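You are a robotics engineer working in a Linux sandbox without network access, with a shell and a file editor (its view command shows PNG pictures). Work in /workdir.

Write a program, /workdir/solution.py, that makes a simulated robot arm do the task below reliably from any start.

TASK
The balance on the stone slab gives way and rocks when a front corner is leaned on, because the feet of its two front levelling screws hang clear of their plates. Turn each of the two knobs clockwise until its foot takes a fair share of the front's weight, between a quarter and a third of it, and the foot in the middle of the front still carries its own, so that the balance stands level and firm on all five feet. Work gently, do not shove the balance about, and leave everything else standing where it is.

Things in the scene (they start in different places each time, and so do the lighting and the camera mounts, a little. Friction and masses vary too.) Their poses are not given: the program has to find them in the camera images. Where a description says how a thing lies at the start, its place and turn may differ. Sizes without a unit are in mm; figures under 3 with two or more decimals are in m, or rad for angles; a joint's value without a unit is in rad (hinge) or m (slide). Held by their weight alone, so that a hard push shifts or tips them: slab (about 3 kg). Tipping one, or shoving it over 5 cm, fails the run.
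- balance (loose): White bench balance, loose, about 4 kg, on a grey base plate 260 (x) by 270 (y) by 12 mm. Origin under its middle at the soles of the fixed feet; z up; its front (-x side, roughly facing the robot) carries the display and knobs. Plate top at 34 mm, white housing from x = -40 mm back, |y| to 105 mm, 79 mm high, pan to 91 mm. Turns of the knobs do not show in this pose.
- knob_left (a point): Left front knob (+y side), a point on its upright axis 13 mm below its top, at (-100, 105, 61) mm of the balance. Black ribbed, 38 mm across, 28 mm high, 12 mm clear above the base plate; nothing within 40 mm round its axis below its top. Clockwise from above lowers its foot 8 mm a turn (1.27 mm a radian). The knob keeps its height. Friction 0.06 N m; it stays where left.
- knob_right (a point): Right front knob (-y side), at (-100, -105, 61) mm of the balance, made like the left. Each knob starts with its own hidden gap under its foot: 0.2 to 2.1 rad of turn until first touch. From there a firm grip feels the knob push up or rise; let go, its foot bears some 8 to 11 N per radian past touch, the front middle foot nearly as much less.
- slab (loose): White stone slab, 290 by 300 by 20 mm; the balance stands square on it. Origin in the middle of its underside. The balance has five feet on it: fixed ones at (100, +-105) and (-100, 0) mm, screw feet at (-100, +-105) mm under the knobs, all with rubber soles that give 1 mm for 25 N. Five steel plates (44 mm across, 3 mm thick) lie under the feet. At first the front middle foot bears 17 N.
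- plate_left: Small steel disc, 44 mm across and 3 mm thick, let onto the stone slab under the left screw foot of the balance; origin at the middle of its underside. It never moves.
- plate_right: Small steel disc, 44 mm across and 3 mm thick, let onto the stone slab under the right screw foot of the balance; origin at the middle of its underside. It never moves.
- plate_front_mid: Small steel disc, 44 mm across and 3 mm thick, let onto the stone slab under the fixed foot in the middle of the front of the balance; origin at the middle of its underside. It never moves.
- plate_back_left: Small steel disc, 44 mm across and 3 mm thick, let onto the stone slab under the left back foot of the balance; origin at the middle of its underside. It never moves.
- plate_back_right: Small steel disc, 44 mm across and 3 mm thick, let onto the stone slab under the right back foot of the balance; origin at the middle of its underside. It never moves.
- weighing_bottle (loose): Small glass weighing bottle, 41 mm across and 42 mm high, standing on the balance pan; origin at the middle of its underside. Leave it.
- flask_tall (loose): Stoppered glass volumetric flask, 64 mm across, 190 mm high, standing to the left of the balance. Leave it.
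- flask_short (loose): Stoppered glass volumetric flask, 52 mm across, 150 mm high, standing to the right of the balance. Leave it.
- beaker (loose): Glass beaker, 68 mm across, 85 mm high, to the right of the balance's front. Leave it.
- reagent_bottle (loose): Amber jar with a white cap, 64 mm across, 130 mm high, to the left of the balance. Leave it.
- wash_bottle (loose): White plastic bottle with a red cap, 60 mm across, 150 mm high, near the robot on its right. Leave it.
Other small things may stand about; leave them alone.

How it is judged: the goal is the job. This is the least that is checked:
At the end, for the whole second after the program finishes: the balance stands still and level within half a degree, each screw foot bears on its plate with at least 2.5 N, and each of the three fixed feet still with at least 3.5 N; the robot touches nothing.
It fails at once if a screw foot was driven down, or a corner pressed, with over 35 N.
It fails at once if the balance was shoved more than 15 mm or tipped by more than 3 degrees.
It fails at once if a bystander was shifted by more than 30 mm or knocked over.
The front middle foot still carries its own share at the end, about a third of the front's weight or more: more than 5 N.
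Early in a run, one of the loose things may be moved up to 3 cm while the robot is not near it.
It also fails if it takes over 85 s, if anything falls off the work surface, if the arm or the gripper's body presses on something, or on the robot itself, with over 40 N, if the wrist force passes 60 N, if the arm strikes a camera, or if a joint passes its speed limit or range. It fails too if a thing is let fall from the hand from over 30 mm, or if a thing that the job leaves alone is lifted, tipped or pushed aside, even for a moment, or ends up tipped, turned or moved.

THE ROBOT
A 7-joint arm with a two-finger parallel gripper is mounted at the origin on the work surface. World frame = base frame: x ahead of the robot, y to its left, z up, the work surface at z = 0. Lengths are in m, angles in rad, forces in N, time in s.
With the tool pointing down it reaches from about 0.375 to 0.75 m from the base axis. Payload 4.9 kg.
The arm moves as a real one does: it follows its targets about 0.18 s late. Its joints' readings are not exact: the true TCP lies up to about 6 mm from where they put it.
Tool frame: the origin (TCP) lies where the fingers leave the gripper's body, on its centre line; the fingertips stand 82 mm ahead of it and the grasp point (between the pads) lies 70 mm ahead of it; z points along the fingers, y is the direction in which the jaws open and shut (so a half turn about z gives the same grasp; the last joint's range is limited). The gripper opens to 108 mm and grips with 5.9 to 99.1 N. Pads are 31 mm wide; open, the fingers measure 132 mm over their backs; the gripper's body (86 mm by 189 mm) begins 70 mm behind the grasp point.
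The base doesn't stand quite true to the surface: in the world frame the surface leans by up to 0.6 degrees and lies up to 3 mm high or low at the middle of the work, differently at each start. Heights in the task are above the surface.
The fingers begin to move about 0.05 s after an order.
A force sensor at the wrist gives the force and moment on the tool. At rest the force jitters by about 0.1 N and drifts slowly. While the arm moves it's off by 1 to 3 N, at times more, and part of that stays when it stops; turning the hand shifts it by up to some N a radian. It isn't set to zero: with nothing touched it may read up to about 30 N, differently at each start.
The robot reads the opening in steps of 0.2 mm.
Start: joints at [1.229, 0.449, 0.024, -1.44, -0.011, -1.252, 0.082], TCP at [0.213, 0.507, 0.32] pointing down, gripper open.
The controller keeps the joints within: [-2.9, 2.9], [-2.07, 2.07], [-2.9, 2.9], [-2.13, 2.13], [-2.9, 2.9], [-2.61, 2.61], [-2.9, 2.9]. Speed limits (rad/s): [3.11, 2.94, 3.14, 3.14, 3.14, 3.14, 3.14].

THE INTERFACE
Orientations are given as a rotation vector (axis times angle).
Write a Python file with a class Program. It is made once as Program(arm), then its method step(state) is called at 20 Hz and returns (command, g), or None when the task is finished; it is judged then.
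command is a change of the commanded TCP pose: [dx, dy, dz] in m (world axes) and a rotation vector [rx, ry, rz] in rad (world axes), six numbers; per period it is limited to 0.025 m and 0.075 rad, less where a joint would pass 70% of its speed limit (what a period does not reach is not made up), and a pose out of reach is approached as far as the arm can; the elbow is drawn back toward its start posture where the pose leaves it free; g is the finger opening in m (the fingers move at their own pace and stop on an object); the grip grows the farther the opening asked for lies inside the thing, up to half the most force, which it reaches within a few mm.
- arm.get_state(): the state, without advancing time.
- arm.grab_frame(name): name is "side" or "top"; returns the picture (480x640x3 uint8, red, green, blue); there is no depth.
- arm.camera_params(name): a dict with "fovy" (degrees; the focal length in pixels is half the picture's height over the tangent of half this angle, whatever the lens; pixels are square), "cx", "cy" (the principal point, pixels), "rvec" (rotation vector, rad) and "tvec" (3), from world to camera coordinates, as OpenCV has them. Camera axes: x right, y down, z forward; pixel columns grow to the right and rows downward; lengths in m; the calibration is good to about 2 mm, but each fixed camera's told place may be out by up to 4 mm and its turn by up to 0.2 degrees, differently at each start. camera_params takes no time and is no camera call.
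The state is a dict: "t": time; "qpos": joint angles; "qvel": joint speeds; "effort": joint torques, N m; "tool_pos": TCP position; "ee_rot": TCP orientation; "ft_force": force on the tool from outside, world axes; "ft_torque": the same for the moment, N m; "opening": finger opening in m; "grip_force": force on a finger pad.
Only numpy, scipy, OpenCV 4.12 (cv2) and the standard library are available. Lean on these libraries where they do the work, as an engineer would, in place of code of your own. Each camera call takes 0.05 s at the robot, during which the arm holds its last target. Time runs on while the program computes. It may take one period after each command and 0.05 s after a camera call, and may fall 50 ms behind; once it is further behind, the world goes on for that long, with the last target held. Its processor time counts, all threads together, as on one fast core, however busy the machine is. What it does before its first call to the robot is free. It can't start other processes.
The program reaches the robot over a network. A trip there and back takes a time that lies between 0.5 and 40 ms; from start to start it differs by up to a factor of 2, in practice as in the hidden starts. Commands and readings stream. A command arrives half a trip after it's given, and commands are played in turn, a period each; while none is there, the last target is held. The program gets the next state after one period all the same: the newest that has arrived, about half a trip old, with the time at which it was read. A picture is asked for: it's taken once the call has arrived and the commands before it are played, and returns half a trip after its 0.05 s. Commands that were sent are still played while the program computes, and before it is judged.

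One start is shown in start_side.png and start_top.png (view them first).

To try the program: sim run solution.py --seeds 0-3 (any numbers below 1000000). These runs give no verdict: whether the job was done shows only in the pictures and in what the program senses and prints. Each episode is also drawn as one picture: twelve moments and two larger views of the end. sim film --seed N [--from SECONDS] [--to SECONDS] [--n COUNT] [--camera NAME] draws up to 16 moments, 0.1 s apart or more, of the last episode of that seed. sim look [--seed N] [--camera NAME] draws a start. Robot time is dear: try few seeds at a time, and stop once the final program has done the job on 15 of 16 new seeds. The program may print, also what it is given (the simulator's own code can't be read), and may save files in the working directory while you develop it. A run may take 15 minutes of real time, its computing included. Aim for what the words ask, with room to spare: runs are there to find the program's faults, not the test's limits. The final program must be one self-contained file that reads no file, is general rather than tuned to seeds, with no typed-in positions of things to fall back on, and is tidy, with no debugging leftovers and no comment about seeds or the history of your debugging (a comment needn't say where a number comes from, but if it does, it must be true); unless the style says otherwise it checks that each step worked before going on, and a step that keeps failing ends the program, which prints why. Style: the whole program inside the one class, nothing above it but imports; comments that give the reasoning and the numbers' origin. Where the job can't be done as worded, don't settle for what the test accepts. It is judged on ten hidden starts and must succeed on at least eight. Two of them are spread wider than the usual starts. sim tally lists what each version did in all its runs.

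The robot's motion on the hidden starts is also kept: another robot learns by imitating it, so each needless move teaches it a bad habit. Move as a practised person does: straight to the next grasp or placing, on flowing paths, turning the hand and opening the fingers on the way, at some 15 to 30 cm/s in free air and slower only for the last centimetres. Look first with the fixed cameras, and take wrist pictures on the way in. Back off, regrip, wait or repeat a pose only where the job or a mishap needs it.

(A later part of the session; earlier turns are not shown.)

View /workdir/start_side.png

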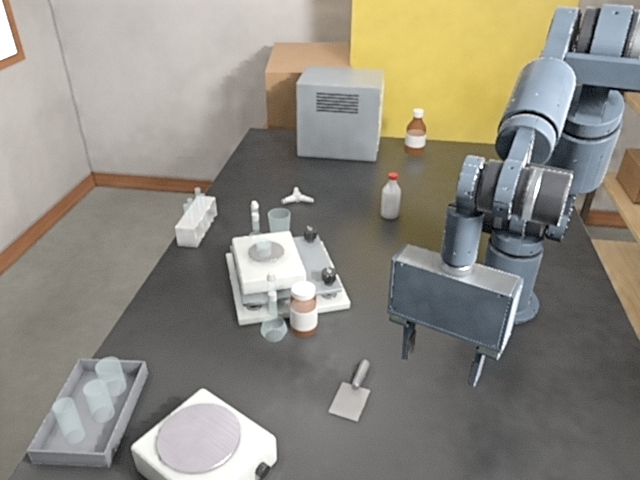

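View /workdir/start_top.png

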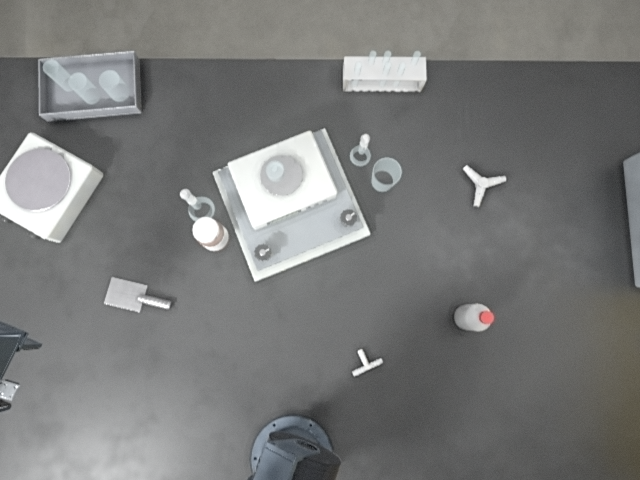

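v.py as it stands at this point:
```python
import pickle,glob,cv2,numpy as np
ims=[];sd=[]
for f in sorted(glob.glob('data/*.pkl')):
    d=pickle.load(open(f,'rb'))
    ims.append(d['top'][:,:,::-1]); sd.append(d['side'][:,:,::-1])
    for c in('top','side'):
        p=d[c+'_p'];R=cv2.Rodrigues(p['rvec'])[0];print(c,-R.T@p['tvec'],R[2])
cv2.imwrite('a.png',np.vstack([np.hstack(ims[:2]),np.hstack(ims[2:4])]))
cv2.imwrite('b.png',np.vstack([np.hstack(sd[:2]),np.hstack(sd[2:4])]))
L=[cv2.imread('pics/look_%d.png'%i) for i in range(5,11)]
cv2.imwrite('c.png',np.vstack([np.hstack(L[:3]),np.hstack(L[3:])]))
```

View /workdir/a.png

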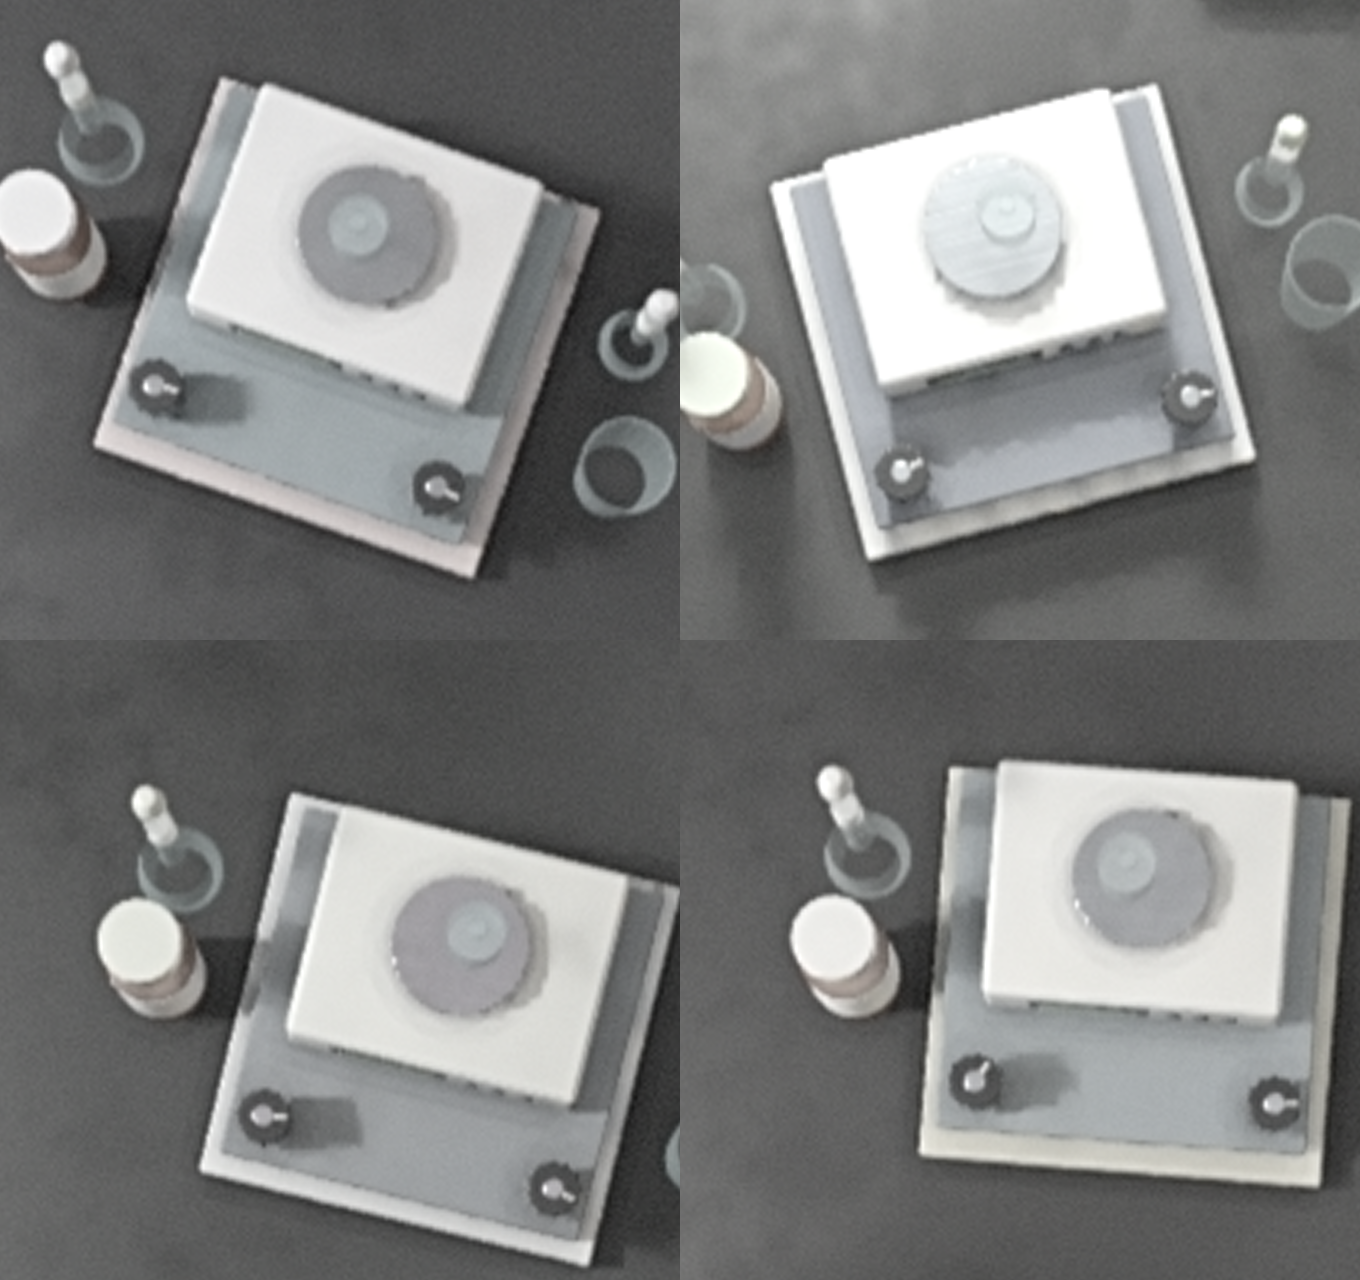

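```bash
cd /workdir; cat > det.py <<'E'
import numpy as np, cv2
from scipy import ndimage
def find(img,p,dbg=False):
    R=cv2.Rodrigues(np.asarray(p['rvec'],float))[0];f=240/np.tan(np.radians(p['fovy'])/2)
    K=np.array([[f,0,p['cx']],[0,f,p['cy']],[0,0,1]])
    s=0.0015; x0,y0=0.25,-0.5
    A=np.array([[s,0,x0],[0,s,y0],[0,0,0.097],[0,0,1]])
    H=K@np.c_[R,p['tvec']]@A
    g=cv2.cvtColor(img,cv2.COLOR_RGB2GRAY).astype(np.float32)
    m=cv2.warpPerspective(g,H,(440,667),flags=cv2.INTER_LINEAR|cv2.WARP_INVERSE_MAP,borderMode=cv2.BORDER_REPLICATE)
    n=15
    r=np.hypot(*np.mgrid[-n:n+1,-n:n+1])*s
    T=np.interp(r,[0.005,0.008,0.018,0.021],[1,0,0,0.45]).astype(np.float32)
    sc=cv2.matchTemplate(m,T,cv2.TM_CCOEFF_NORMED)
    pk=np.argwhere((sc==cv2.dilate(sc,np.ones((9,9))))&(sc>0.4))
    c=[]
    for i,j in pk:
        if not(0<i<sc.shape[0]-1 and 0<j<sc.shape[1]-1): continue
        sub=lambda a:0.5*(a[0]-a[2])/(a[0]-2*a[1]+a[2]-1e-9)
        c.append((x0+s*(j+n+sub(sc[i,j-1:j+2])),y0+s*(i+n+sub(sc[i-1:i+2,j])),sc[i,j]))
    c=np.array(sorted(c,key=lambda a:-a[2]))
    return c
if __name__=='__main__':
    import pickle,glob,time
    np.set_printoptions(precision=4,suppress=True)
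    for fn in sorted(glob.glob('data/*.pkl')):
        d=pickle.load(open(fn,'rb'));t=time.time()
        c=find(d['top'],d['top_p']);print(time.time()-t,len(c),c[:4].ravel(),np.linalg.norm(c[0,:2]-c[1,:2]))
    for fn in ['start_top.png']+['pics/look_%d.png'%i for i in range(5,11)]:
        c=find(cv2.imread(fn)[:,:,::-1].copy(),d['top_p']);print(len(c),c[:4].ravel(),np.linalg.norm(c[0,:2]-c[1,:2]))
E
python3 det.py
```

```text
0.02123093605041504 3 [ 0.4586 -0.0664  0.708   0.5295  0.1313  0.602   0.4667 -0.1908  0.4932] 0.2101343623975527
0.015999317169189453 2 [ 0.5221 -0.1167  0.5883  0.4704  0.0845  0.5767] 0.20765610636701862
0.012146234512329102 3 [ 0.4158 -0.1475  0.7765  0.4666  0.0551  0.6722  0.4399 -0.2551  0.485 ] 0.2088049272073523
0.017569303512573242 3 [ 0.4753 -0.1758  0.8347  0.4909  0.0336  0.7442  0.5074 -0.2947  0.4246] 0.2100001281896398
2 [ 0.5536 -0.122   0.8038  0.4743  0.0726  0.785 ] 0.2101358539184223
3 [ 0.4609 -0.1167  0.7824  0.5864  0.0423  0.5983  0.4374 -0.2308  0.4623] 0.20252853730479162
6 [ 0.4816 -0.1046  0.6774  0.509   0.1012  0.6151  0.7259  0.2211  0.4671
  0.2833  0.253   0.4261] 0.20761849509910088
3 [ 0.4401 -0.0721  0.8026  0.4488  0.1353  0.7974  0.4876 -0.1926  0.4786] 0.2076293029702268
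3 [ 0.4645  0.0591  0.6924  0.4729  0.2663  0.5069  0.5053 -0.0694  0.4577] 0.20740042309967108
5 [ 0.4645 -0.0139  0.7367  0.4296  0.1915  0.674   0.5395 -0.1183  0.4833
  0.4337  0.3733  0.4071] 0.2083451428888506
3 [ 0.4499 -0.2193  0.8178  0.4514 -0.0144  0.7228  0.5604 -0.1326  0.4486] 0.20487337942814296
```

```bash
cd /workdir; mkdir -p logs; python3 - <<'E'
src=open('det.py').read().split("if __name__")[0]
src+='''
import pickle,time
from scipy.spatial.transform import Rotation as Rot
class Program:
    def __init__(s,arm):
        s.arm=arm; s.gen=None; s.log=[]; s.tag=''
    def step(s,st):
        s.st=st
        if s.gen is None:
            s.p=st['tool_pos'].copy(); s.R=Rot.from_rotvec(st['ee_rot']); s.g=0.1075; s.gen=s.run()
            s.yaw=np.arctan2(*s.R.as_matrix()[[1,0],0])
        p0,R0=s.p.copy(),s.R
        try: next(s.gen)
        except StopIteration:
            pickle.dump(s.log,open('/workdir/logs/%d.pkl'%int(time.time()*1000),'wb')); return None
        s.R=Rot.from_euler('z',s.yaw)*Rot.from_euler('x',np.pi)
        s.log.append(dict(st,cp=s.p.copy(),cyaw=s.yaw,g=s.g,tag=s.tag))
        return np.r_[s.p-p0,(s.R*R0.inv()).as_rotvec()],s.g
    def mv(s,p,yaw,T):
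        p0,y0=s.p.copy(),s.yaw;n=int(T*20)
        for i in range(1,n+1):
            u=i/n;u=u*u*(3-2*u);s.p=p0+(p-p0)*u;s.yaw=y0+(yaw-y0)*u;yield
    def wait(s,n):
        F=[]
        for i in range(n):
            yield
            F.append(s.st['ft_force'])
        return np.mean(F[-5:],0)
    def run(s):
        c=find(s.arm.grab_frame('top'),s.arm.camera_params('top'))
        k=max(c[:2],key=lambda a:a[1])[:2]; print(k,s.yaw)
        s.tag='go'; s.g=0.064
        y=s.yaw-0.4
        yield from s.mv(np.r_[k,0.24],y,2.5)
        yield from s.mv(np.r_[k,0.154],y,1.2)
        yield from s.wait(15)
        s.tag='free'
        for i in range(60): s.yaw-=0.025; yield
        yield from s.wait(15)
        for i in range(30): s.yaw+=0.05; yield
        F0=yield from s.wait(20)
        s.tag='close'
        for i in range(90):
            s.g=max(s.g-0.0005,0.030)
            F=s.st['ft_force']-F0
            s.p[:2]+=np.clip(F[:2]*0.00005,-.0005,.0005)
            yield
        s.tag='hold'
        yield from s.wait(10)
        s.tag='ztest'
        p=s.p.copy()
        for d in([0,0,.0003],[0,0,-.0003],[0,0,0],[.0003,0,0],[0,0,0]):
            yield from s.mv(p+d,s.yaw,0.5)
            yield from s.wait(8)
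        s.tag='turn'
        F1=s.st['ft_force']
        for i in range(200):
            F=s.st['ft_force']-F0
            s.p[:2]+=np.clip(F[:2]*0.00003,-.0005,.0005)
            s.yaw-=0.0135
            if s.st['ft_force'][2]-F1[2]>10 or np.abs(F[:2]).max()>15: break
            yield
        s.tag='hold2'
        yield from s.wait(20)
        s.tag='back'
        for i in range(80):
            F=s.st['ft_force']-F0
            s.p[:2]+=np.clip(F[:2]*0.00003,-.0005,.0005)
            s.yaw+=0.0135
            yield
        yield from s.wait(10)
        s.tag='open'; s.g=0.06
        yield from s.wait(20)
'''
open('exp1.py','w').write(src)
E
sim run exp1.py --seeds 0
cat > pl.py <<'E'
import pickle,glob,sys,numpy as np
import matplotlib; matplotlib.use('Agg'); import matplotlib.pyplot as plt
E
python3 pl.py
```

```text
seed 0: ran (36.2 s)
  peaks (forces smoothed over 0.04 s; joint_speed as a share of its limit): {'wrist_N': 14.98, 'joint_speed': 0.28}
  printed:
    [0.49091197 0.03364537] 1.1729939305803385
seed 0 drawn, picture: /workdir/pics/film_5_0.png
1 run
Traceback (most recent call last):
  File "/workdir/pl.py", line 2, in <module>
    import matplotlib; matplotlib.use('Agg'); import matplotlib.pyplot as plt
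    ^^^^^^^^^^^^^^^^^
ModuleNotFoundError: No module named 'matplotlib'
```

```bash
cd /workdir; cat > pl.py <<'E'
import pickle,glob,sys,numpy as np,cv2
from scipy.spatial.transform import Rotation as Rot
def load(f):
    L=pickle.load(open(f,'rb')); D={k:np.array([l[k] for l in L]) for k in L[0]}
    M=Rot.from_rotvec(D['ee_rot']).as_matrix(); D['yaw']=np.unwrap(np.arctan2(M[:,1,0],M[:,0,0])); D['M']=M
    return D
def plot(panels,fn,W=1500,H=190,marks=(),cols=1):
    ims=[]
    for name,x,Y in panels:
        Y=np.asarray(Y,float).reshape(len(x),-1); im=np.full((H,W,3),255,np.uint8)
        lo,hi=np.nanmin(Y),np.nanmax(Y); hi+=1e-9
        X=lambda v:(60+(v-x.min())/(np.ptp(x)+1e-9)*(W-70)); Z=lambda v:H-18-(v-lo)/(hi-lo)*(H-30)
        for sp,a,b,ax in((hi-lo,lo,hi,0),(np.ptp(x),x.min(),x.max(),1)):
            st=10**np.floor(np.log10(sp/(5 if ax==0 else W/90))); st*=next(k for k in(1,2,5,10) if sp/(st*k)<=(8 if ax==0 else W/60))
            for v in np.arange(np.ceil(a/st),b/st)*st:
                if ax==0: cv2.line(im,(60,int(Z(v))),(W,int(Z(v))),(225,)*3); cv2.putText(im,'%.5g'%v,(0,int(Z(v))+4),0,.38,(0,0,0))
                else: cv2.line(im,(int(X(v)),0),(int(X(v)),H-15),(225,)*3); cv2.putText(im,'%.4g'%v,(int(X(v))-8,H-3),0,.38,(0,0,0))
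        for t,l in marks: cv2.line(im,(int(X(t)),0),(int(X(t)),H),(0,160,220)); cv2.putText(im,l,(int(X(t))+2,24),0,.4,(0,120,200))
        for k in range(Y.shape[1]):
            cv2.polylines(im,[np.c_[X(x),Z(Y[:,k])].astype(np.int32)],False,[(0,0,220),(0,150,0),(220,0,0),(0,0,0),(200,0,200),(200,200,0),(0,140,255)][k],1,cv2.LINE_AA)
        cv2.putText(im,name,(65,11),0,.45,(0,0,0)); ims.append(im)
    while len(ims)%cols: ims.append(np.full((H,W,3),255,np.uint8))
    cv2.imwrite(fn,np.vstack([np.hstack(ims[i:i+cols]) for i in range(0,len(ims),cols)]))
if __name__=='__main__':
    D=load(sorted(glob.glob('logs/*.pkl'))[int(sys.argv[1])]); t=D['t']; m=(t>float(sys.argv[2]))&(t<float(sys.argv[3]))
    D={k:v[m] for k,v in D.items()};t=D['t']
    mk=[(t[i],D['tag'][i]) for i in range(1,len(t)) if D['tag'][i]!=D['tag'][i-1]]
    c=lambda a:a-a[0]
    plot([('F',t,c(D['ft_force'])),('T',t,c(D['ft_torque'])),('pos mm',t,c(D['tool_pos'])*1e3),('pos-cmd',t,(D['tool_pos']-D['cp'])*1e3),('q7,grip/20,open',t,np.c_[D['qpos'][:,6],D['grip_force']/20,D['opening']*50]),('effort',t,c(D['effort'])),('tilt mrad',t,D['M'][:,:2,2]*1e3)],'a.png',marks=mk)
E
python3 pl.py -1 4.3 99
```

View /workdir/a.png

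View /workdir/pics/film_5_0.png

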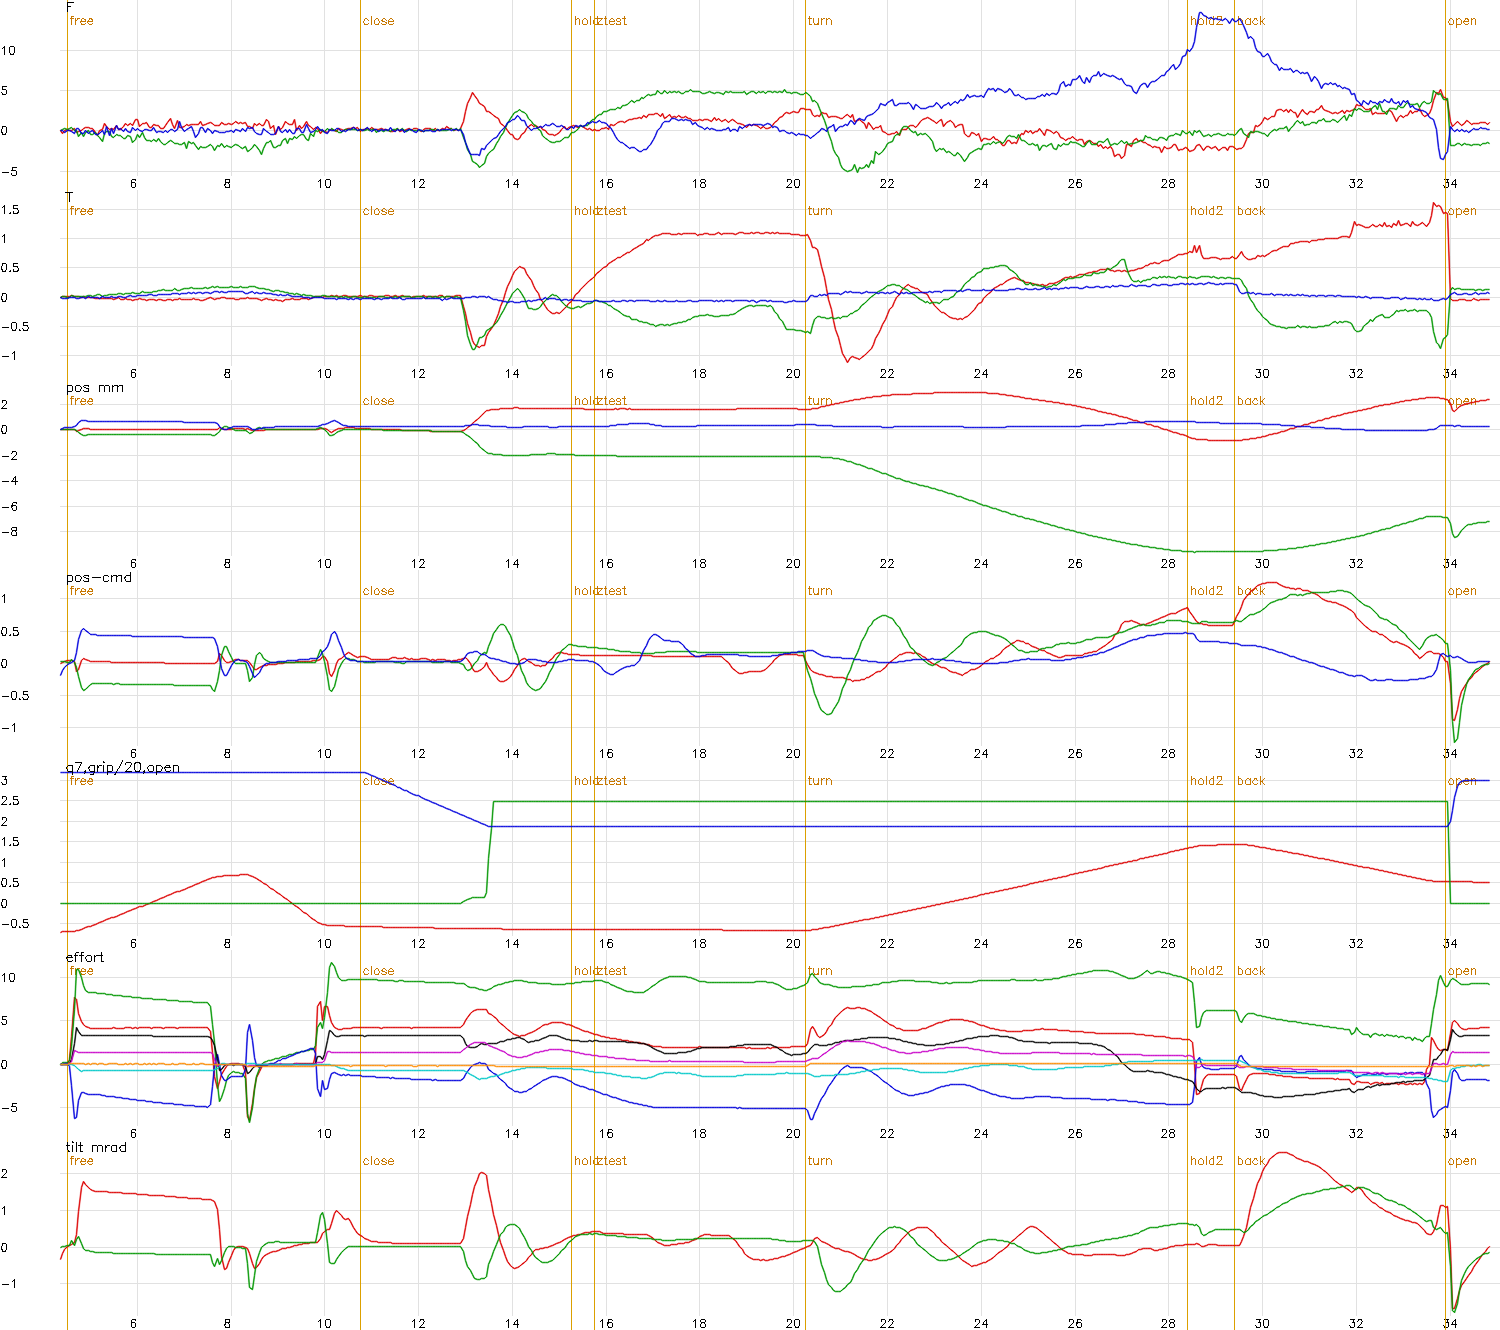

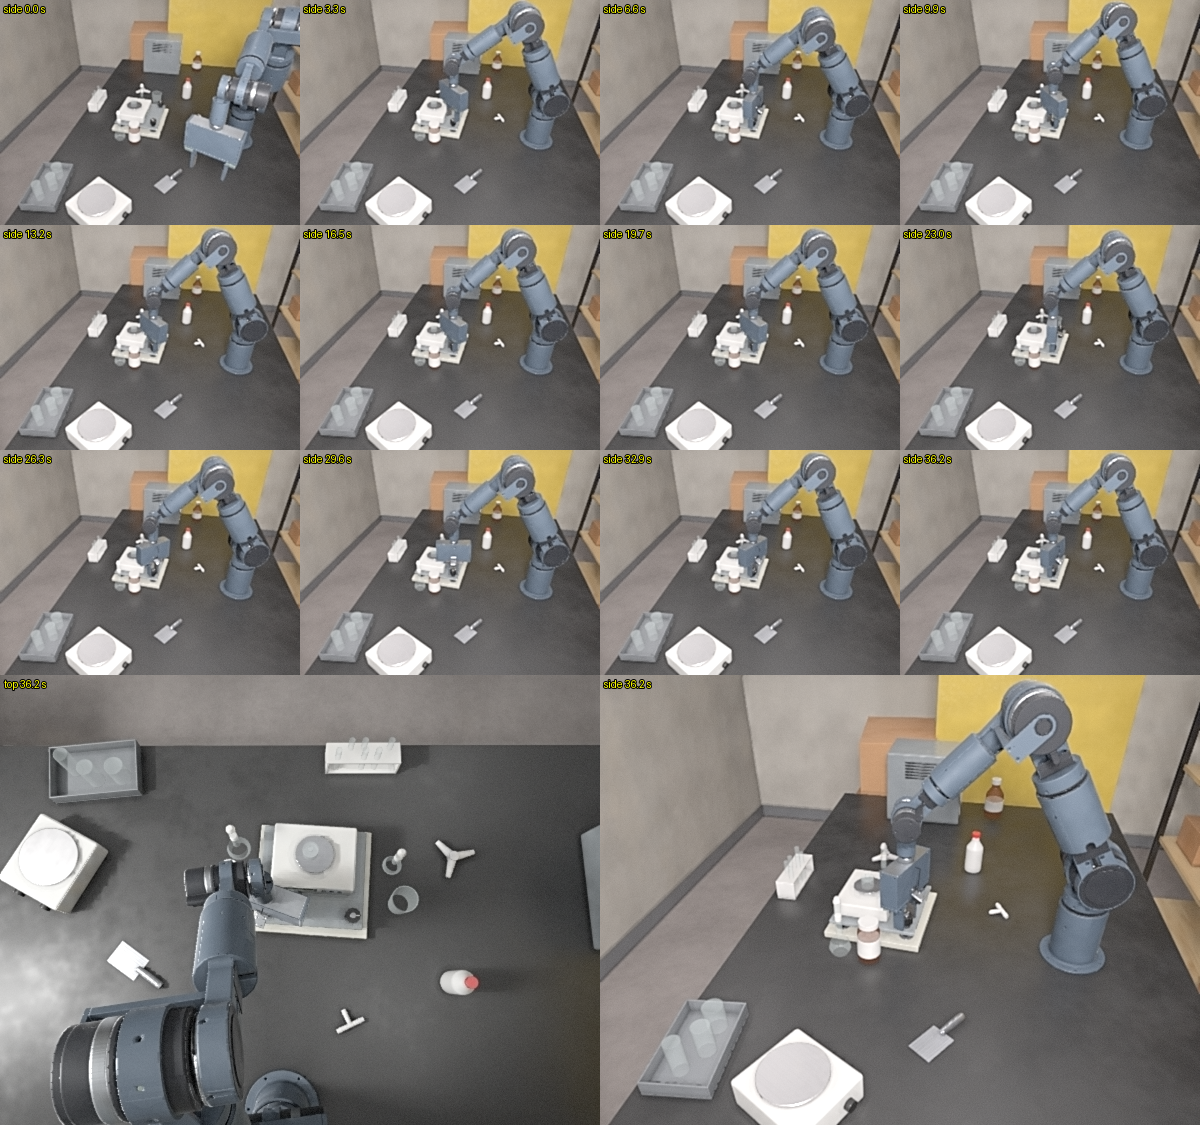

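```bash
cd /workdir; cat > an.py <<'E'
from pl import *
np.set_printoptions(precision=4,suppress=True,linewidth=200)
D=load(sorted(glob.glob('logs/*.pkl'))[-1]);t=D['t']
print(np.diff(t)[:20])
for i in range(0,len(t),20): print(round(t[i],2),D['tag'][i],D['qpos'][i],D['tool_pos'][i],D['yaw'][i].round(3),D['opening'][i])
m=t>3;D={k:v[m] for k,v in D.items()};t=D['t']
mk=[(t[i],D['tag'][i]) for i in range(1,len(t)) if D['tag'][i]!=D['tag'][i-1]]
c=lambda a:a-a[150]
plot([('q',t,c(D['qpos'][:,:6])),('q2,4,6',t,c(D['qpos'][:,[1,3,5]])),('Fz',t,c(D['ft_force'][:,2])),('z',t,c(np.c_[D['tool_pos'][:,2],D['cp'][:,2]])*1e3),('Tz',t,c(D['ft_torque'][:,2])),('e7',t,D['effort'][:,6]),('yaw err',t,D['yaw']-D['cyaw'])],'a.png',marks=mk)
E
python3 an.py
```

View /workdir/a.png

```text
[0.1  0.05 0.05 0.05 0.05 0.05 0.05 0.05 0.05 0.05 0.05 0.05 0.05 0.05 0.05 0.05 0.05 0.05 0.05 0.05]
0.0 go [ 1.2292  0.4493  0.0243 -1.4402 -0.0111 -1.2523  0.0816] [0.213  0.507  0.3202] 1.173 0.10754100000000001
1.05 go [ 1.0767  0.3446 -0.0809 -1.6687  0.0298 -1.1287 -0.0824] [0.2855 0.385  0.3001] 1.07 0.064071
2.05 go [ 0.519   0.3858 -0.225  -1.7693  0.1003 -0.9966 -0.5869] [0.4407 0.1182 0.2553] 0.843 0.064071
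3.05 go [ 0.2786  0.4818 -0.1806 -1.7146  0.1026 -0.9535 -0.7153] [0.491  0.0342 0.2237] 0.774 0.064071
4.05 go [ 0.2418  0.5715 -0.1314 -1.7941  0.1011 -0.7824 -0.7135] [0.491  0.0337 0.1542] 0.773 0.064071
5.05 free [ 0.2561  0.5764 -0.1529 -1.7893  0.1175 -0.7831 -0.5402] [0.4909 0.0333 0.1544] 0.584 0.064071
6.05 free [ 0.3089  0.6003 -0.2316 -1.7673  0.1824 -0.7935 -0.0965] [0.4909 0.0333 0.1544] 0.085 0.064071
7.05 free [ 0.3452  0.6189 -0.2875 -1.7518  0.2303 -0.8027  0.3628] [0.4909 0.0333 0.1544] -0.415 0.064071
8.05 free [ 0.3429  0.6189 -0.2835 -1.7517  0.2274 -0.8032  0.6775] [0.491  0.0337 0.154 ] -0.727 0.064071
9.05 free [ 0.2015  0.5565 -0.0735 -1.8107  0.0556 -0.7764  0.1999] [0.4909 0.0337 0.154 ] -0.101 0.064071
10.05 free [ 0.0652  0.5155  0.1147 -1.864  -0.0814 -0.7661 -0.5393] [0.4909 0.0334 0.1543] 0.763 0.064071
11.05 close [ 0.1028  0.5255  0.0641 -1.8497 -0.0463 -0.7676 -0.5814] [0.4909 0.0337 0.154 ] 0.773 0.061803000000000004
12.05 close [ 0.1287  0.5327  0.0284 -1.84   -0.0207 -0.7691 -0.605 ] [0.4908 0.0336 0.154 ] 0.773 0.051786000000000006
13.05 close [ 0.1464  0.538   0.0031 -1.8327 -0.0032 -0.7701 -0.6217] [0.4911 0.0332 0.1541] 0.773 0.041769
14.05 close [ 0.1533  0.5446 -0.0126 -1.8227  0.0104 -0.7748 -0.6381] [0.4926 0.0316 0.154 ] 0.773 0.037233
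15.05 close [ 0.1631  0.5471 -0.0254 -1.82    0.0187 -0.7746 -0.6447] [0.4926 0.0317 0.154 ] 0.773 0.037233
16.05 ztest [ 0.1686  0.5488 -0.0336 -1.8178  0.0254 -0.775  -0.6514] [0.4925 0.0316 0.1541] 0.773 0.037233
17.05 ztest [ 0.1727  0.5501 -0.0396 -1.816   0.0298 -0.7759 -0.6554] [0.4925 0.0316 0.1542] 0.773 0.037233
18.05 ztest [ 0.1757  0.5511 -0.0438 -1.8149  0.033  -0.7759 -0.6583] [0.4925 0.0316 0.1541] 0.773 0.037233
19.05 ztest [ 0.1776  0.5522 -0.0466 -1.8134  0.0352 -0.777  -0.6602] [0.4926 0.0316 0.1541] 0.773 0.037233
20.05 ztest [ 0.1792  0.5525 -0.0488 -1.8131  0.0367 -0.777  -0.6616] [0.4925 0.0316 0.1542] 0.773 0.037233
21.05 turn [ 0.2079  0.5637 -0.0895 -1.8003  0.0663 -0.7808 -0.5178] [0.4931 0.0313 0.1541] 0.603 0.037233
22.05 turn [ 0.2361  0.5769 -0.1357 -1.7855  0.1052 -0.7863 -0.2857] [0.4936 0.0301 0.154 ] 0.333 0.037233
23.05 turn [ 0.2576  0.5866 -0.1699 -1.776   0.1316 -0.7898 -0.0403] [0.4938 0.029  0.1541] 0.063 0.037233
24.05 turn [ 0.2705  0.5938 -0.1932 -1.769   0.1516 -0.7936  0.2097] [0.4938 0.0278 0.154 ] -0.207 0.037233
25.05 turn [ 0.2805  0.5979 -0.2108 -1.7665  0.1657 -0.7939  0.4656] [0.4933 0.0266 0.1541] -0.477 0.037233
26.05 turn [ 0.2867  0.601  -0.2231 -1.7644  0.1761 -0.7959  0.7245] [0.4927 0.0256 0.1541] -0.747 0.037233
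27.05 turn [ 0.2914  0.6021 -0.2324 -1.7643  0.1839 -0.7965  0.9859] [0.4919 0.0248 0.1543] -1.017 0.037233
28.05 turn [ 0.2952  0.6022 -0.2394 -1.7659  0.19   -0.7959  1.2493] [0.4908 0.0242 0.1545] -1.286 0.037233
29.05 hold2 [ 0.282   0.5948 -0.2191 -1.7738  0.1727 -0.7915  1.4195] [0.4901 0.0241 0.1543] -1.442 0.037233
30.05 back [ 0.2298  0.5716 -0.1418 -1.7963  0.1099 -0.779   1.3464] [0.4904 0.0241 0.1542] -1.314 0.037233
31.05 back [ 0.1715  0.5516 -0.058  -1.8169  0.0452 -0.7719  1.134 ] [0.4914 0.0246 0.154 ] -1.044 0.037233
32.05 back [ 0.1299  0.5397  0.0018 -1.8305  0.0007 -0.7695  0.9045] [0.4924 0.0253 0.1538] -0.773 0.037233
33.05 back [ 0.1018  0.5326  0.0437 -1.8392 -0.0304 -0.7695  0.6642] [0.4932 0.0263 0.1537] -0.503 0.037233
34.05 open [ 0.1022  0.532   0.043  -1.8396 -0.0334 -0.7726  0.5233] [0.4924 0.0255 0.1541] -0.36 0.045360000000000004
```

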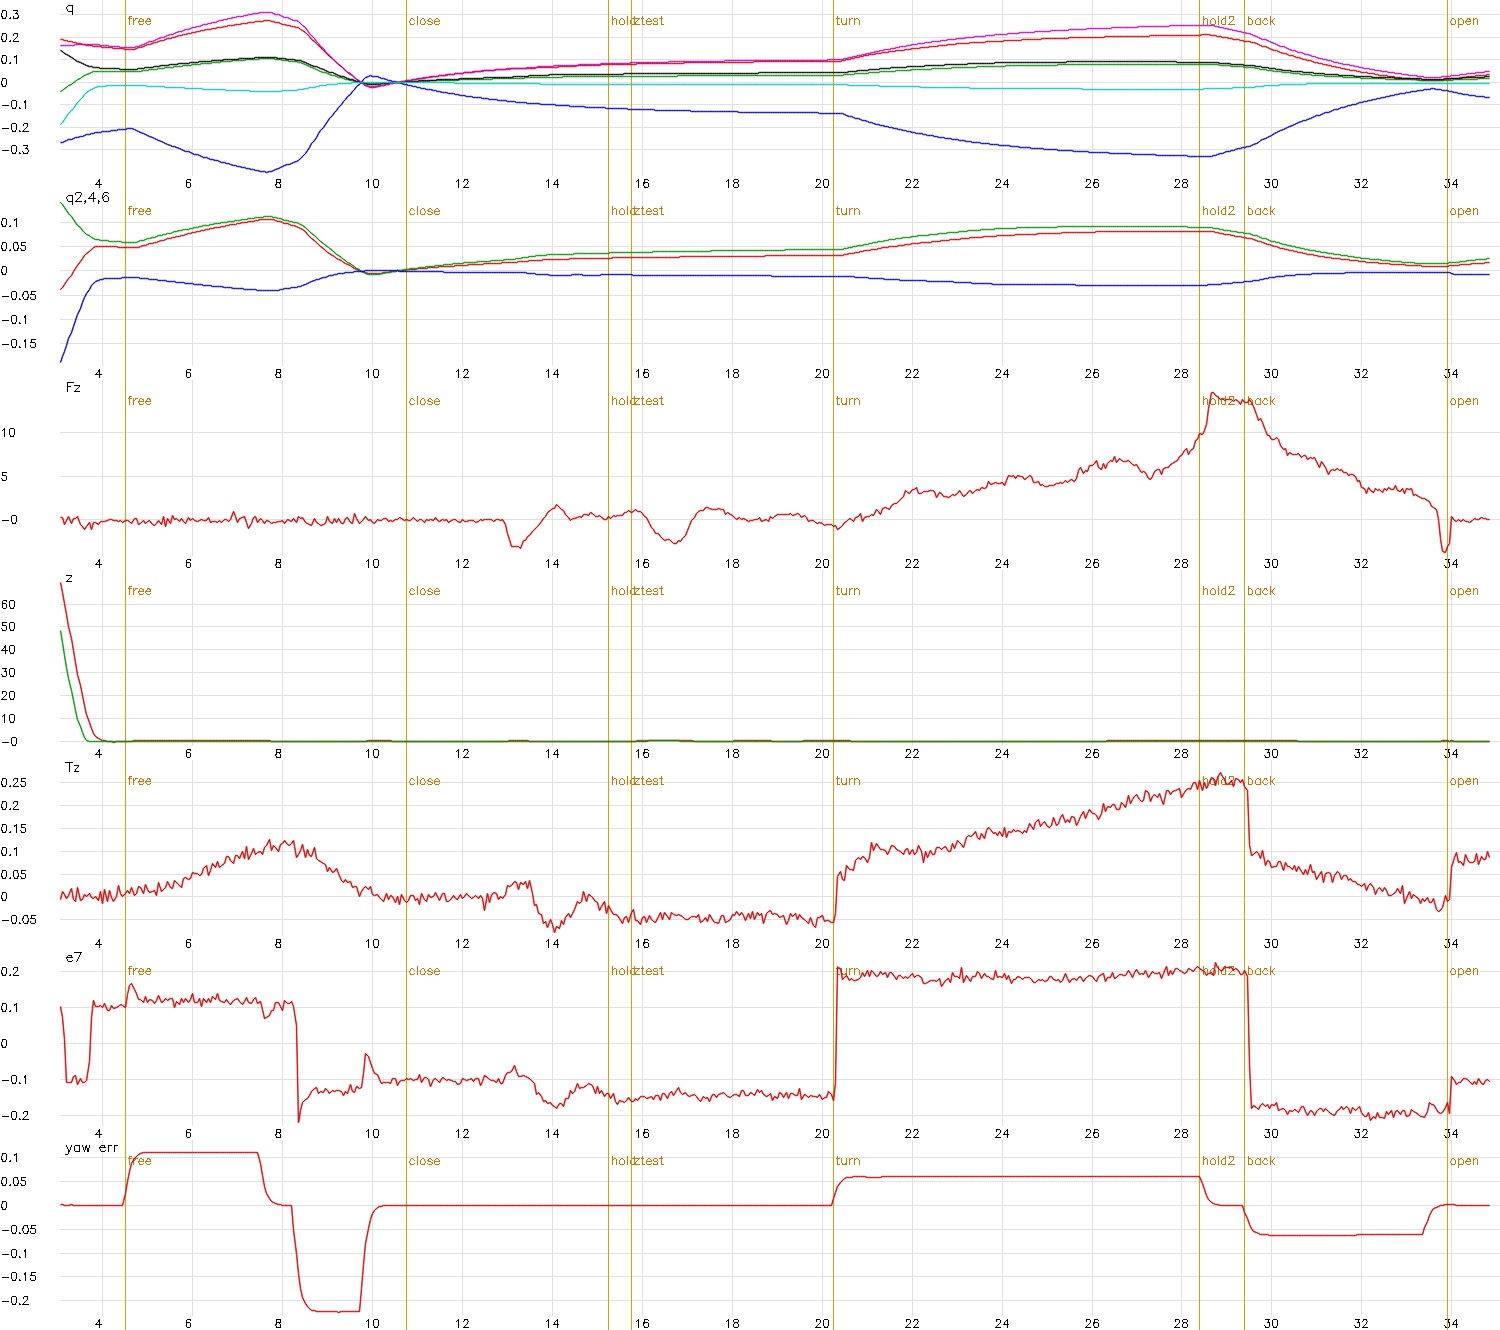

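```bash
cd /workdir; cat > an.py <<'E'
from pl import *
np.set_printoptions(precision=4,suppress=True,linewidth=200)
D=load(sorted(glob.glob('logs/*.pkl'))[-1]);t=D['t'];tag=D['tag']
W=np.c_[D['ft_force'],D['ft_torque']]
free=((t>4.3)&(t<12.8))|(t>34.3)
A=np.c_[np.ones(len(t)),D['yaw']-.773,(D['yaw']-.773)**2]
B=np.linalg.lstsq(A[free],W[free],rcond=None)[0];print(B); W=W-A@B; print(W[free].std(0))
F=W[:,:3];T=W[:,3:]
m=(t>12.9)&(t<13.45);print(T[m,0]/F[m,1],-T[m,1]/F[m,0])
L=0.195
M=T-np.cross([0,0,-L],F)
P=D['tool_pos']+0.07*D['M'][:,:,2]
z=(P[:,2]-P[230,2])*1e3
m=(t>13.7)&(t<20.2)
X=np.c_[np.ones(len(t)),F[:,2],T[:,:2],D['qpos'][:,2]]
c=np.linalg.lstsq(X[m],z[m],rcond=None)[0];print(c,(z-X@c)[m].std())
m=(t>13.7)&(t<34)
mk=[(t[i],D['tag'][i]) for i in range(1,len(t)) if D['tag'][i]!=D['tag'][i-1] and m[i]]
th=.773-D['yaw']
plot([('F',t[m],F[m]),('M',t[m],M[m]),('z',t[m],z[m]),('u',t[m],(z-X@c)[m]),('th',t[m],th[m]),('u vs th',th[m],(z-X@c)[m]),('z+F/12 vs th',th[m],(z+F[:,2]/12)[m])],'a.png',marks=())
E
python3 an.py
```

View /workdir/a.png

```text
[[  5.364    9.0906 -15.3233   0.1604  -0.2568  -0.0906]
 [ -1.0543   1.8782  -0.0143   0.1346  -0.105   -0.0659]
 [ -0.3974   0.3108  -0.027    0.0733   0.0065   0.0048]]
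[0.2818 0.2693 0.2643 0.0097 0.0087 0.0088]
[0.197  0.1847 0.1935 0.2083 0.1969 0.2083 0.2011 0.1886 0.1949 0.2037] [0.2318 0.1923 0.2018 0.1999 0.1964 0.2076 0.2104 0.21   0.2165 0.2319]
[ 0.0193 -0.0652  0.05    0.0334 -1.1946] 0.008120838217898075
```

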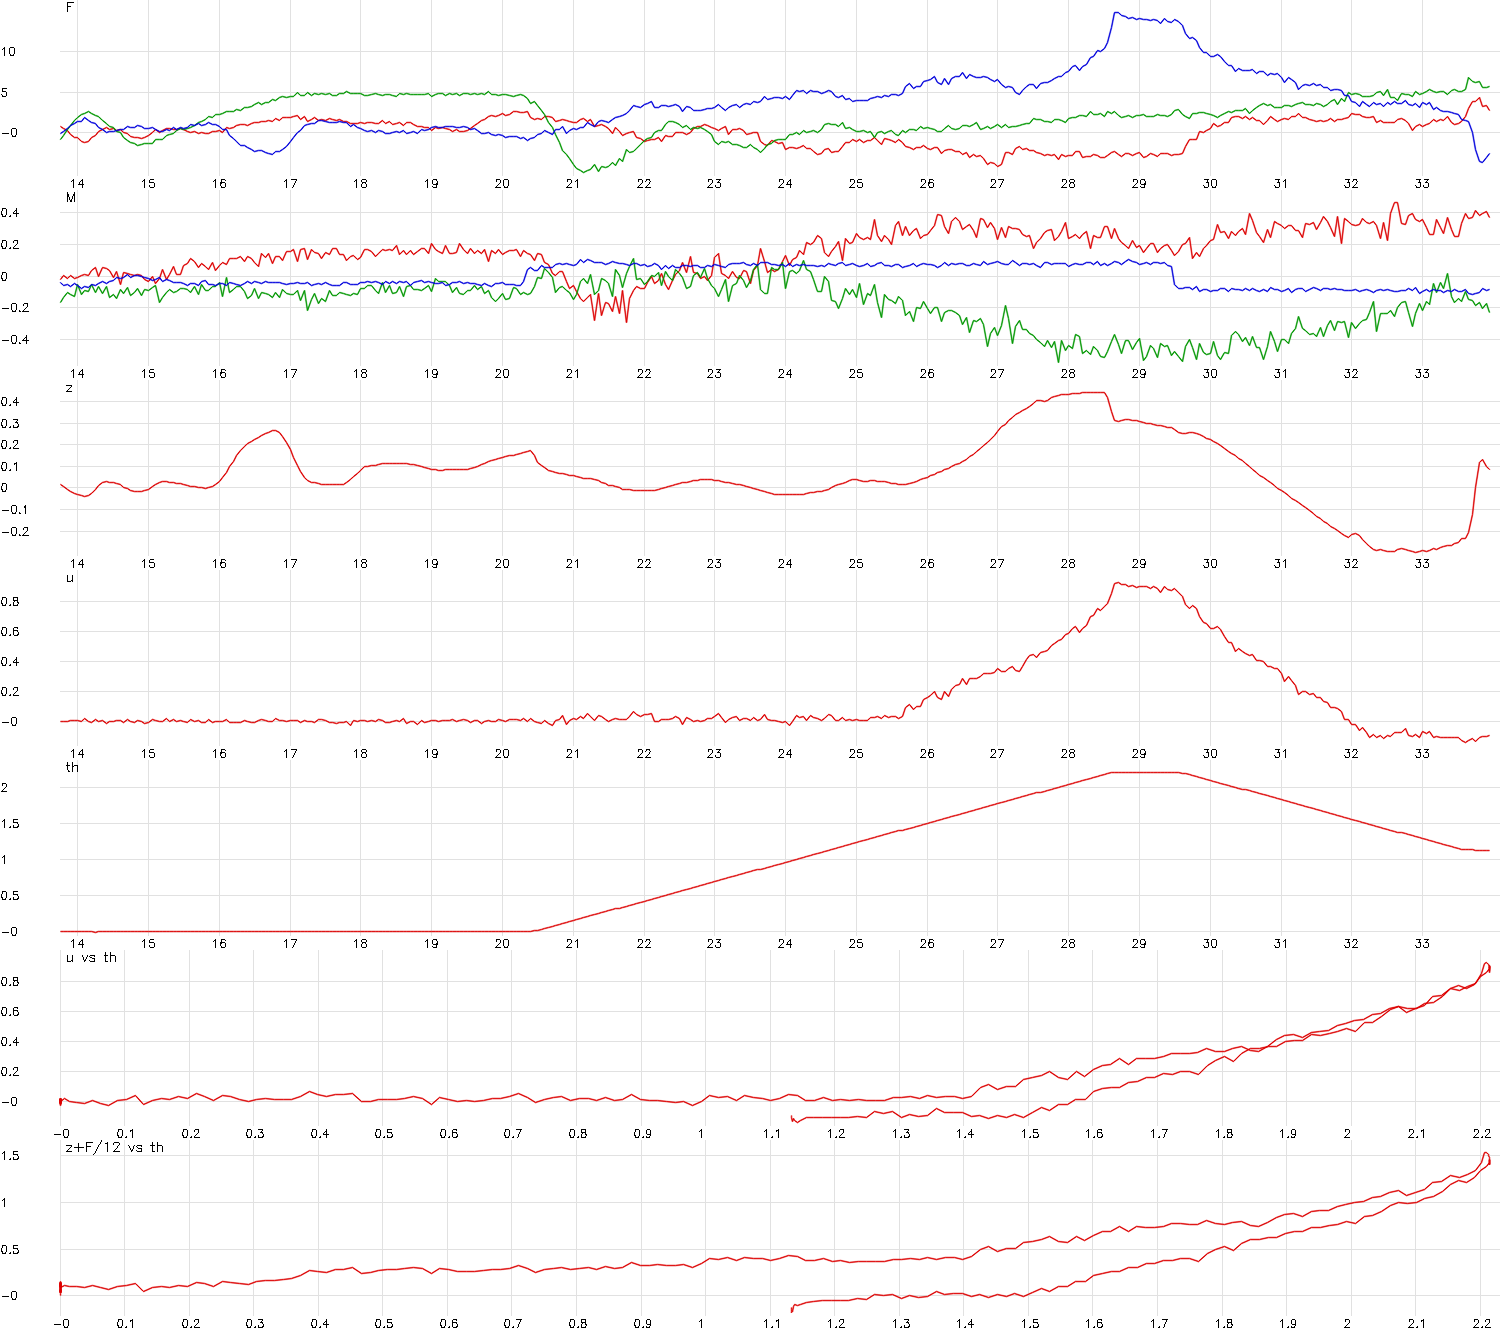

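```bash
cd /workdir; python3 - <<'E'
src=open('exp1.py').read().split("    def run(s):")[0]
src=src.replace("pickle.dump(s.log,","s.log[0]['kn']=s.kn; pickle.dump(s.log,")
src+='''
    def W(s): return np.r_[s.st['ft_force'],s.st['ft_torque']]
    def G(s): return s.st['tool_pos']+Rot.from_rotvec(s.st['ee_rot']).apply([0,0,.07])
    def myaw(s):
        M=Rot.from_rotvec(s.st['ee_rot']).as_matrix(); a=np.arctan2(M[1,0],M[0,0])
        return s.yaw+(a-s.yaw+np.pi)%(2*np.pi)-np.pi
    def run(s):
        s.tag='start'
        c=find(s.arm.grab_frame('top'),s.arm.camera_params('top'))
        s.kn=sorted(c[:2,:2],key=lambda a:-a[1]);k=s.kn[0]; print(s.kn)
        yield from s.wait(5)
        s.tag='go'; s.g=0.064
        y=np.arctan2(k[1],k[0])+2.3
        yield from s.mv(np.r_[k,0.23],y,2.5)
        yield from s.mv(np.r_[k,0.154],y,1.0)
        yield from s.wait(6)
        s.tag='zero'
        W=[]
        for i in range(5):
            yield
            W.append(s.W())
        W0=np.mean(W,0)
        def FF():
            w=s.W()-W0; return np.array([-w[4]/.2,w[3]/.2,w[2]])
        s.tag='close'
        ax=np.array([np.sin(y),-np.cos(y),0])
        while s.g>0.036:
            s.g-=0.001
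            yield
            f=FF()@ax
            if abs(f)>1: break
        off=np.sign(f)*max(s.st['opening']-0.0375,0)/2
        print('off',off)
        s.tag='centre'
        g0=s.st['opening'];p0=s.p.copy();n=int(abs(off)/0.001)+2
        for i in range(1,n+5):
            s.p=p0+ax*off*min(i/n,1); s.g=g0-(g0-0.0375)*np.clip((i-3)/n,0,1)
            yield
        s.g=0.03
        s.tag='hold'
        def adm():
            s.p+=np.clip(FF()*[2e-5,2e-5,0.6e-5],-.0005,.0005)
        for i in range(12): adm(); yield
        s.tag='turn'
        G0=s.G();u=lambda a:np.array([np.cos(a),np.sin(a),0]);num=0;den=0.01;w=0;e=0
        def tn(wt):
            nonlocal num,den,w,e
            d=u(s.myaw())-u(y); num+=d@(s.G()-G0); den+=d@d; e=num/den
            w+=np.clip(wt-w,-.005,.005)
            s.p+=e*(u(s.yaw-w)-u(s.yaw)); s.yaw-=w; adm()
        while s.st['qpos'][6]<2.6 and s.G()[2]-G0[2]<0.0021 and np.abs(FF()).max()<18:
            tn(0.02); yield
        print('e',e)
        s.tag='back'
        for i in range(70): tn(-0.025); yield
        for i in range(10): tn(0); yield
        s.tag='open'; s.g=0.06
        yield from s.wait(10)
        s.tag='free'
        yield from s.mv(s.p+[0,0,.04],s.yaw,.6)
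        while s.st['qpos'][6]<2.3: s.yaw-=0.04; yield
        yield from s.wait(10)
        while s.st['qpos'][6]>-2.3: s.yaw+=0.04; yield
        yield from s.wait(10)
'''
open('exp2.py','w').write(src)
E
sed -i "s/for k in L\[0\]}/for k in L[1]}/; s/    return D$/    D['kn']=L[0].get('kn'); return D/; s/D={k:v\[m\] for k,v in D.items()}/D={k:v[m] for k,v in D.items() if k!='kn'}/" pl.py
sim run exp2.py --seeds 1-3; python3 pl.py -1 0 99
```

View /workdir/a.png

```text
seed 1: ran (33.15 s)
  peaks (forces smoothed over 0.04 s; joint_speed as a share of its limit): {'wrist_N': 11.61, 'joint_speed': 0.45}
  printed:
    [array([0.47044093, 0.08446481]), array([ 0.52211393, -0.11665944])]
    off -0.004497000000000001
    e 0.009749801418276414
seed 2: ran (32.85 s)
  peaks (forces smoothed over 0.04 s; joint_speed as a share of its limit): {'wrist_N': 10.03, 'joint_speed': 0.44}
  printed:
    [array([0.52953709, 0.13133864]), array([ 0.45855868, -0.06644538])]
    off -0.004024500000000004
    e 0.001123925086073681
seed 3: ran (32.75 s)
  peaks (forces smoothed over 0.04 s; joint_speed as a share of its limit): {'wrist_N': 11.14, 'joint_speed': 0.46}
  printed:
    [array([0.46655015, 0.05505008]), array([ 0.41582049, -0.14749868])]
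    off 0.001567500000000003
    e 0.0025531281039902986
seed 1 drawn, picture: /workdir/pics/film_8_1.png
seed 2 drawn, picture: /workdir/pics/film_8_2.png
seed 3 drawn, picture: /workdir/pics/film_8_3.png
3 run
```

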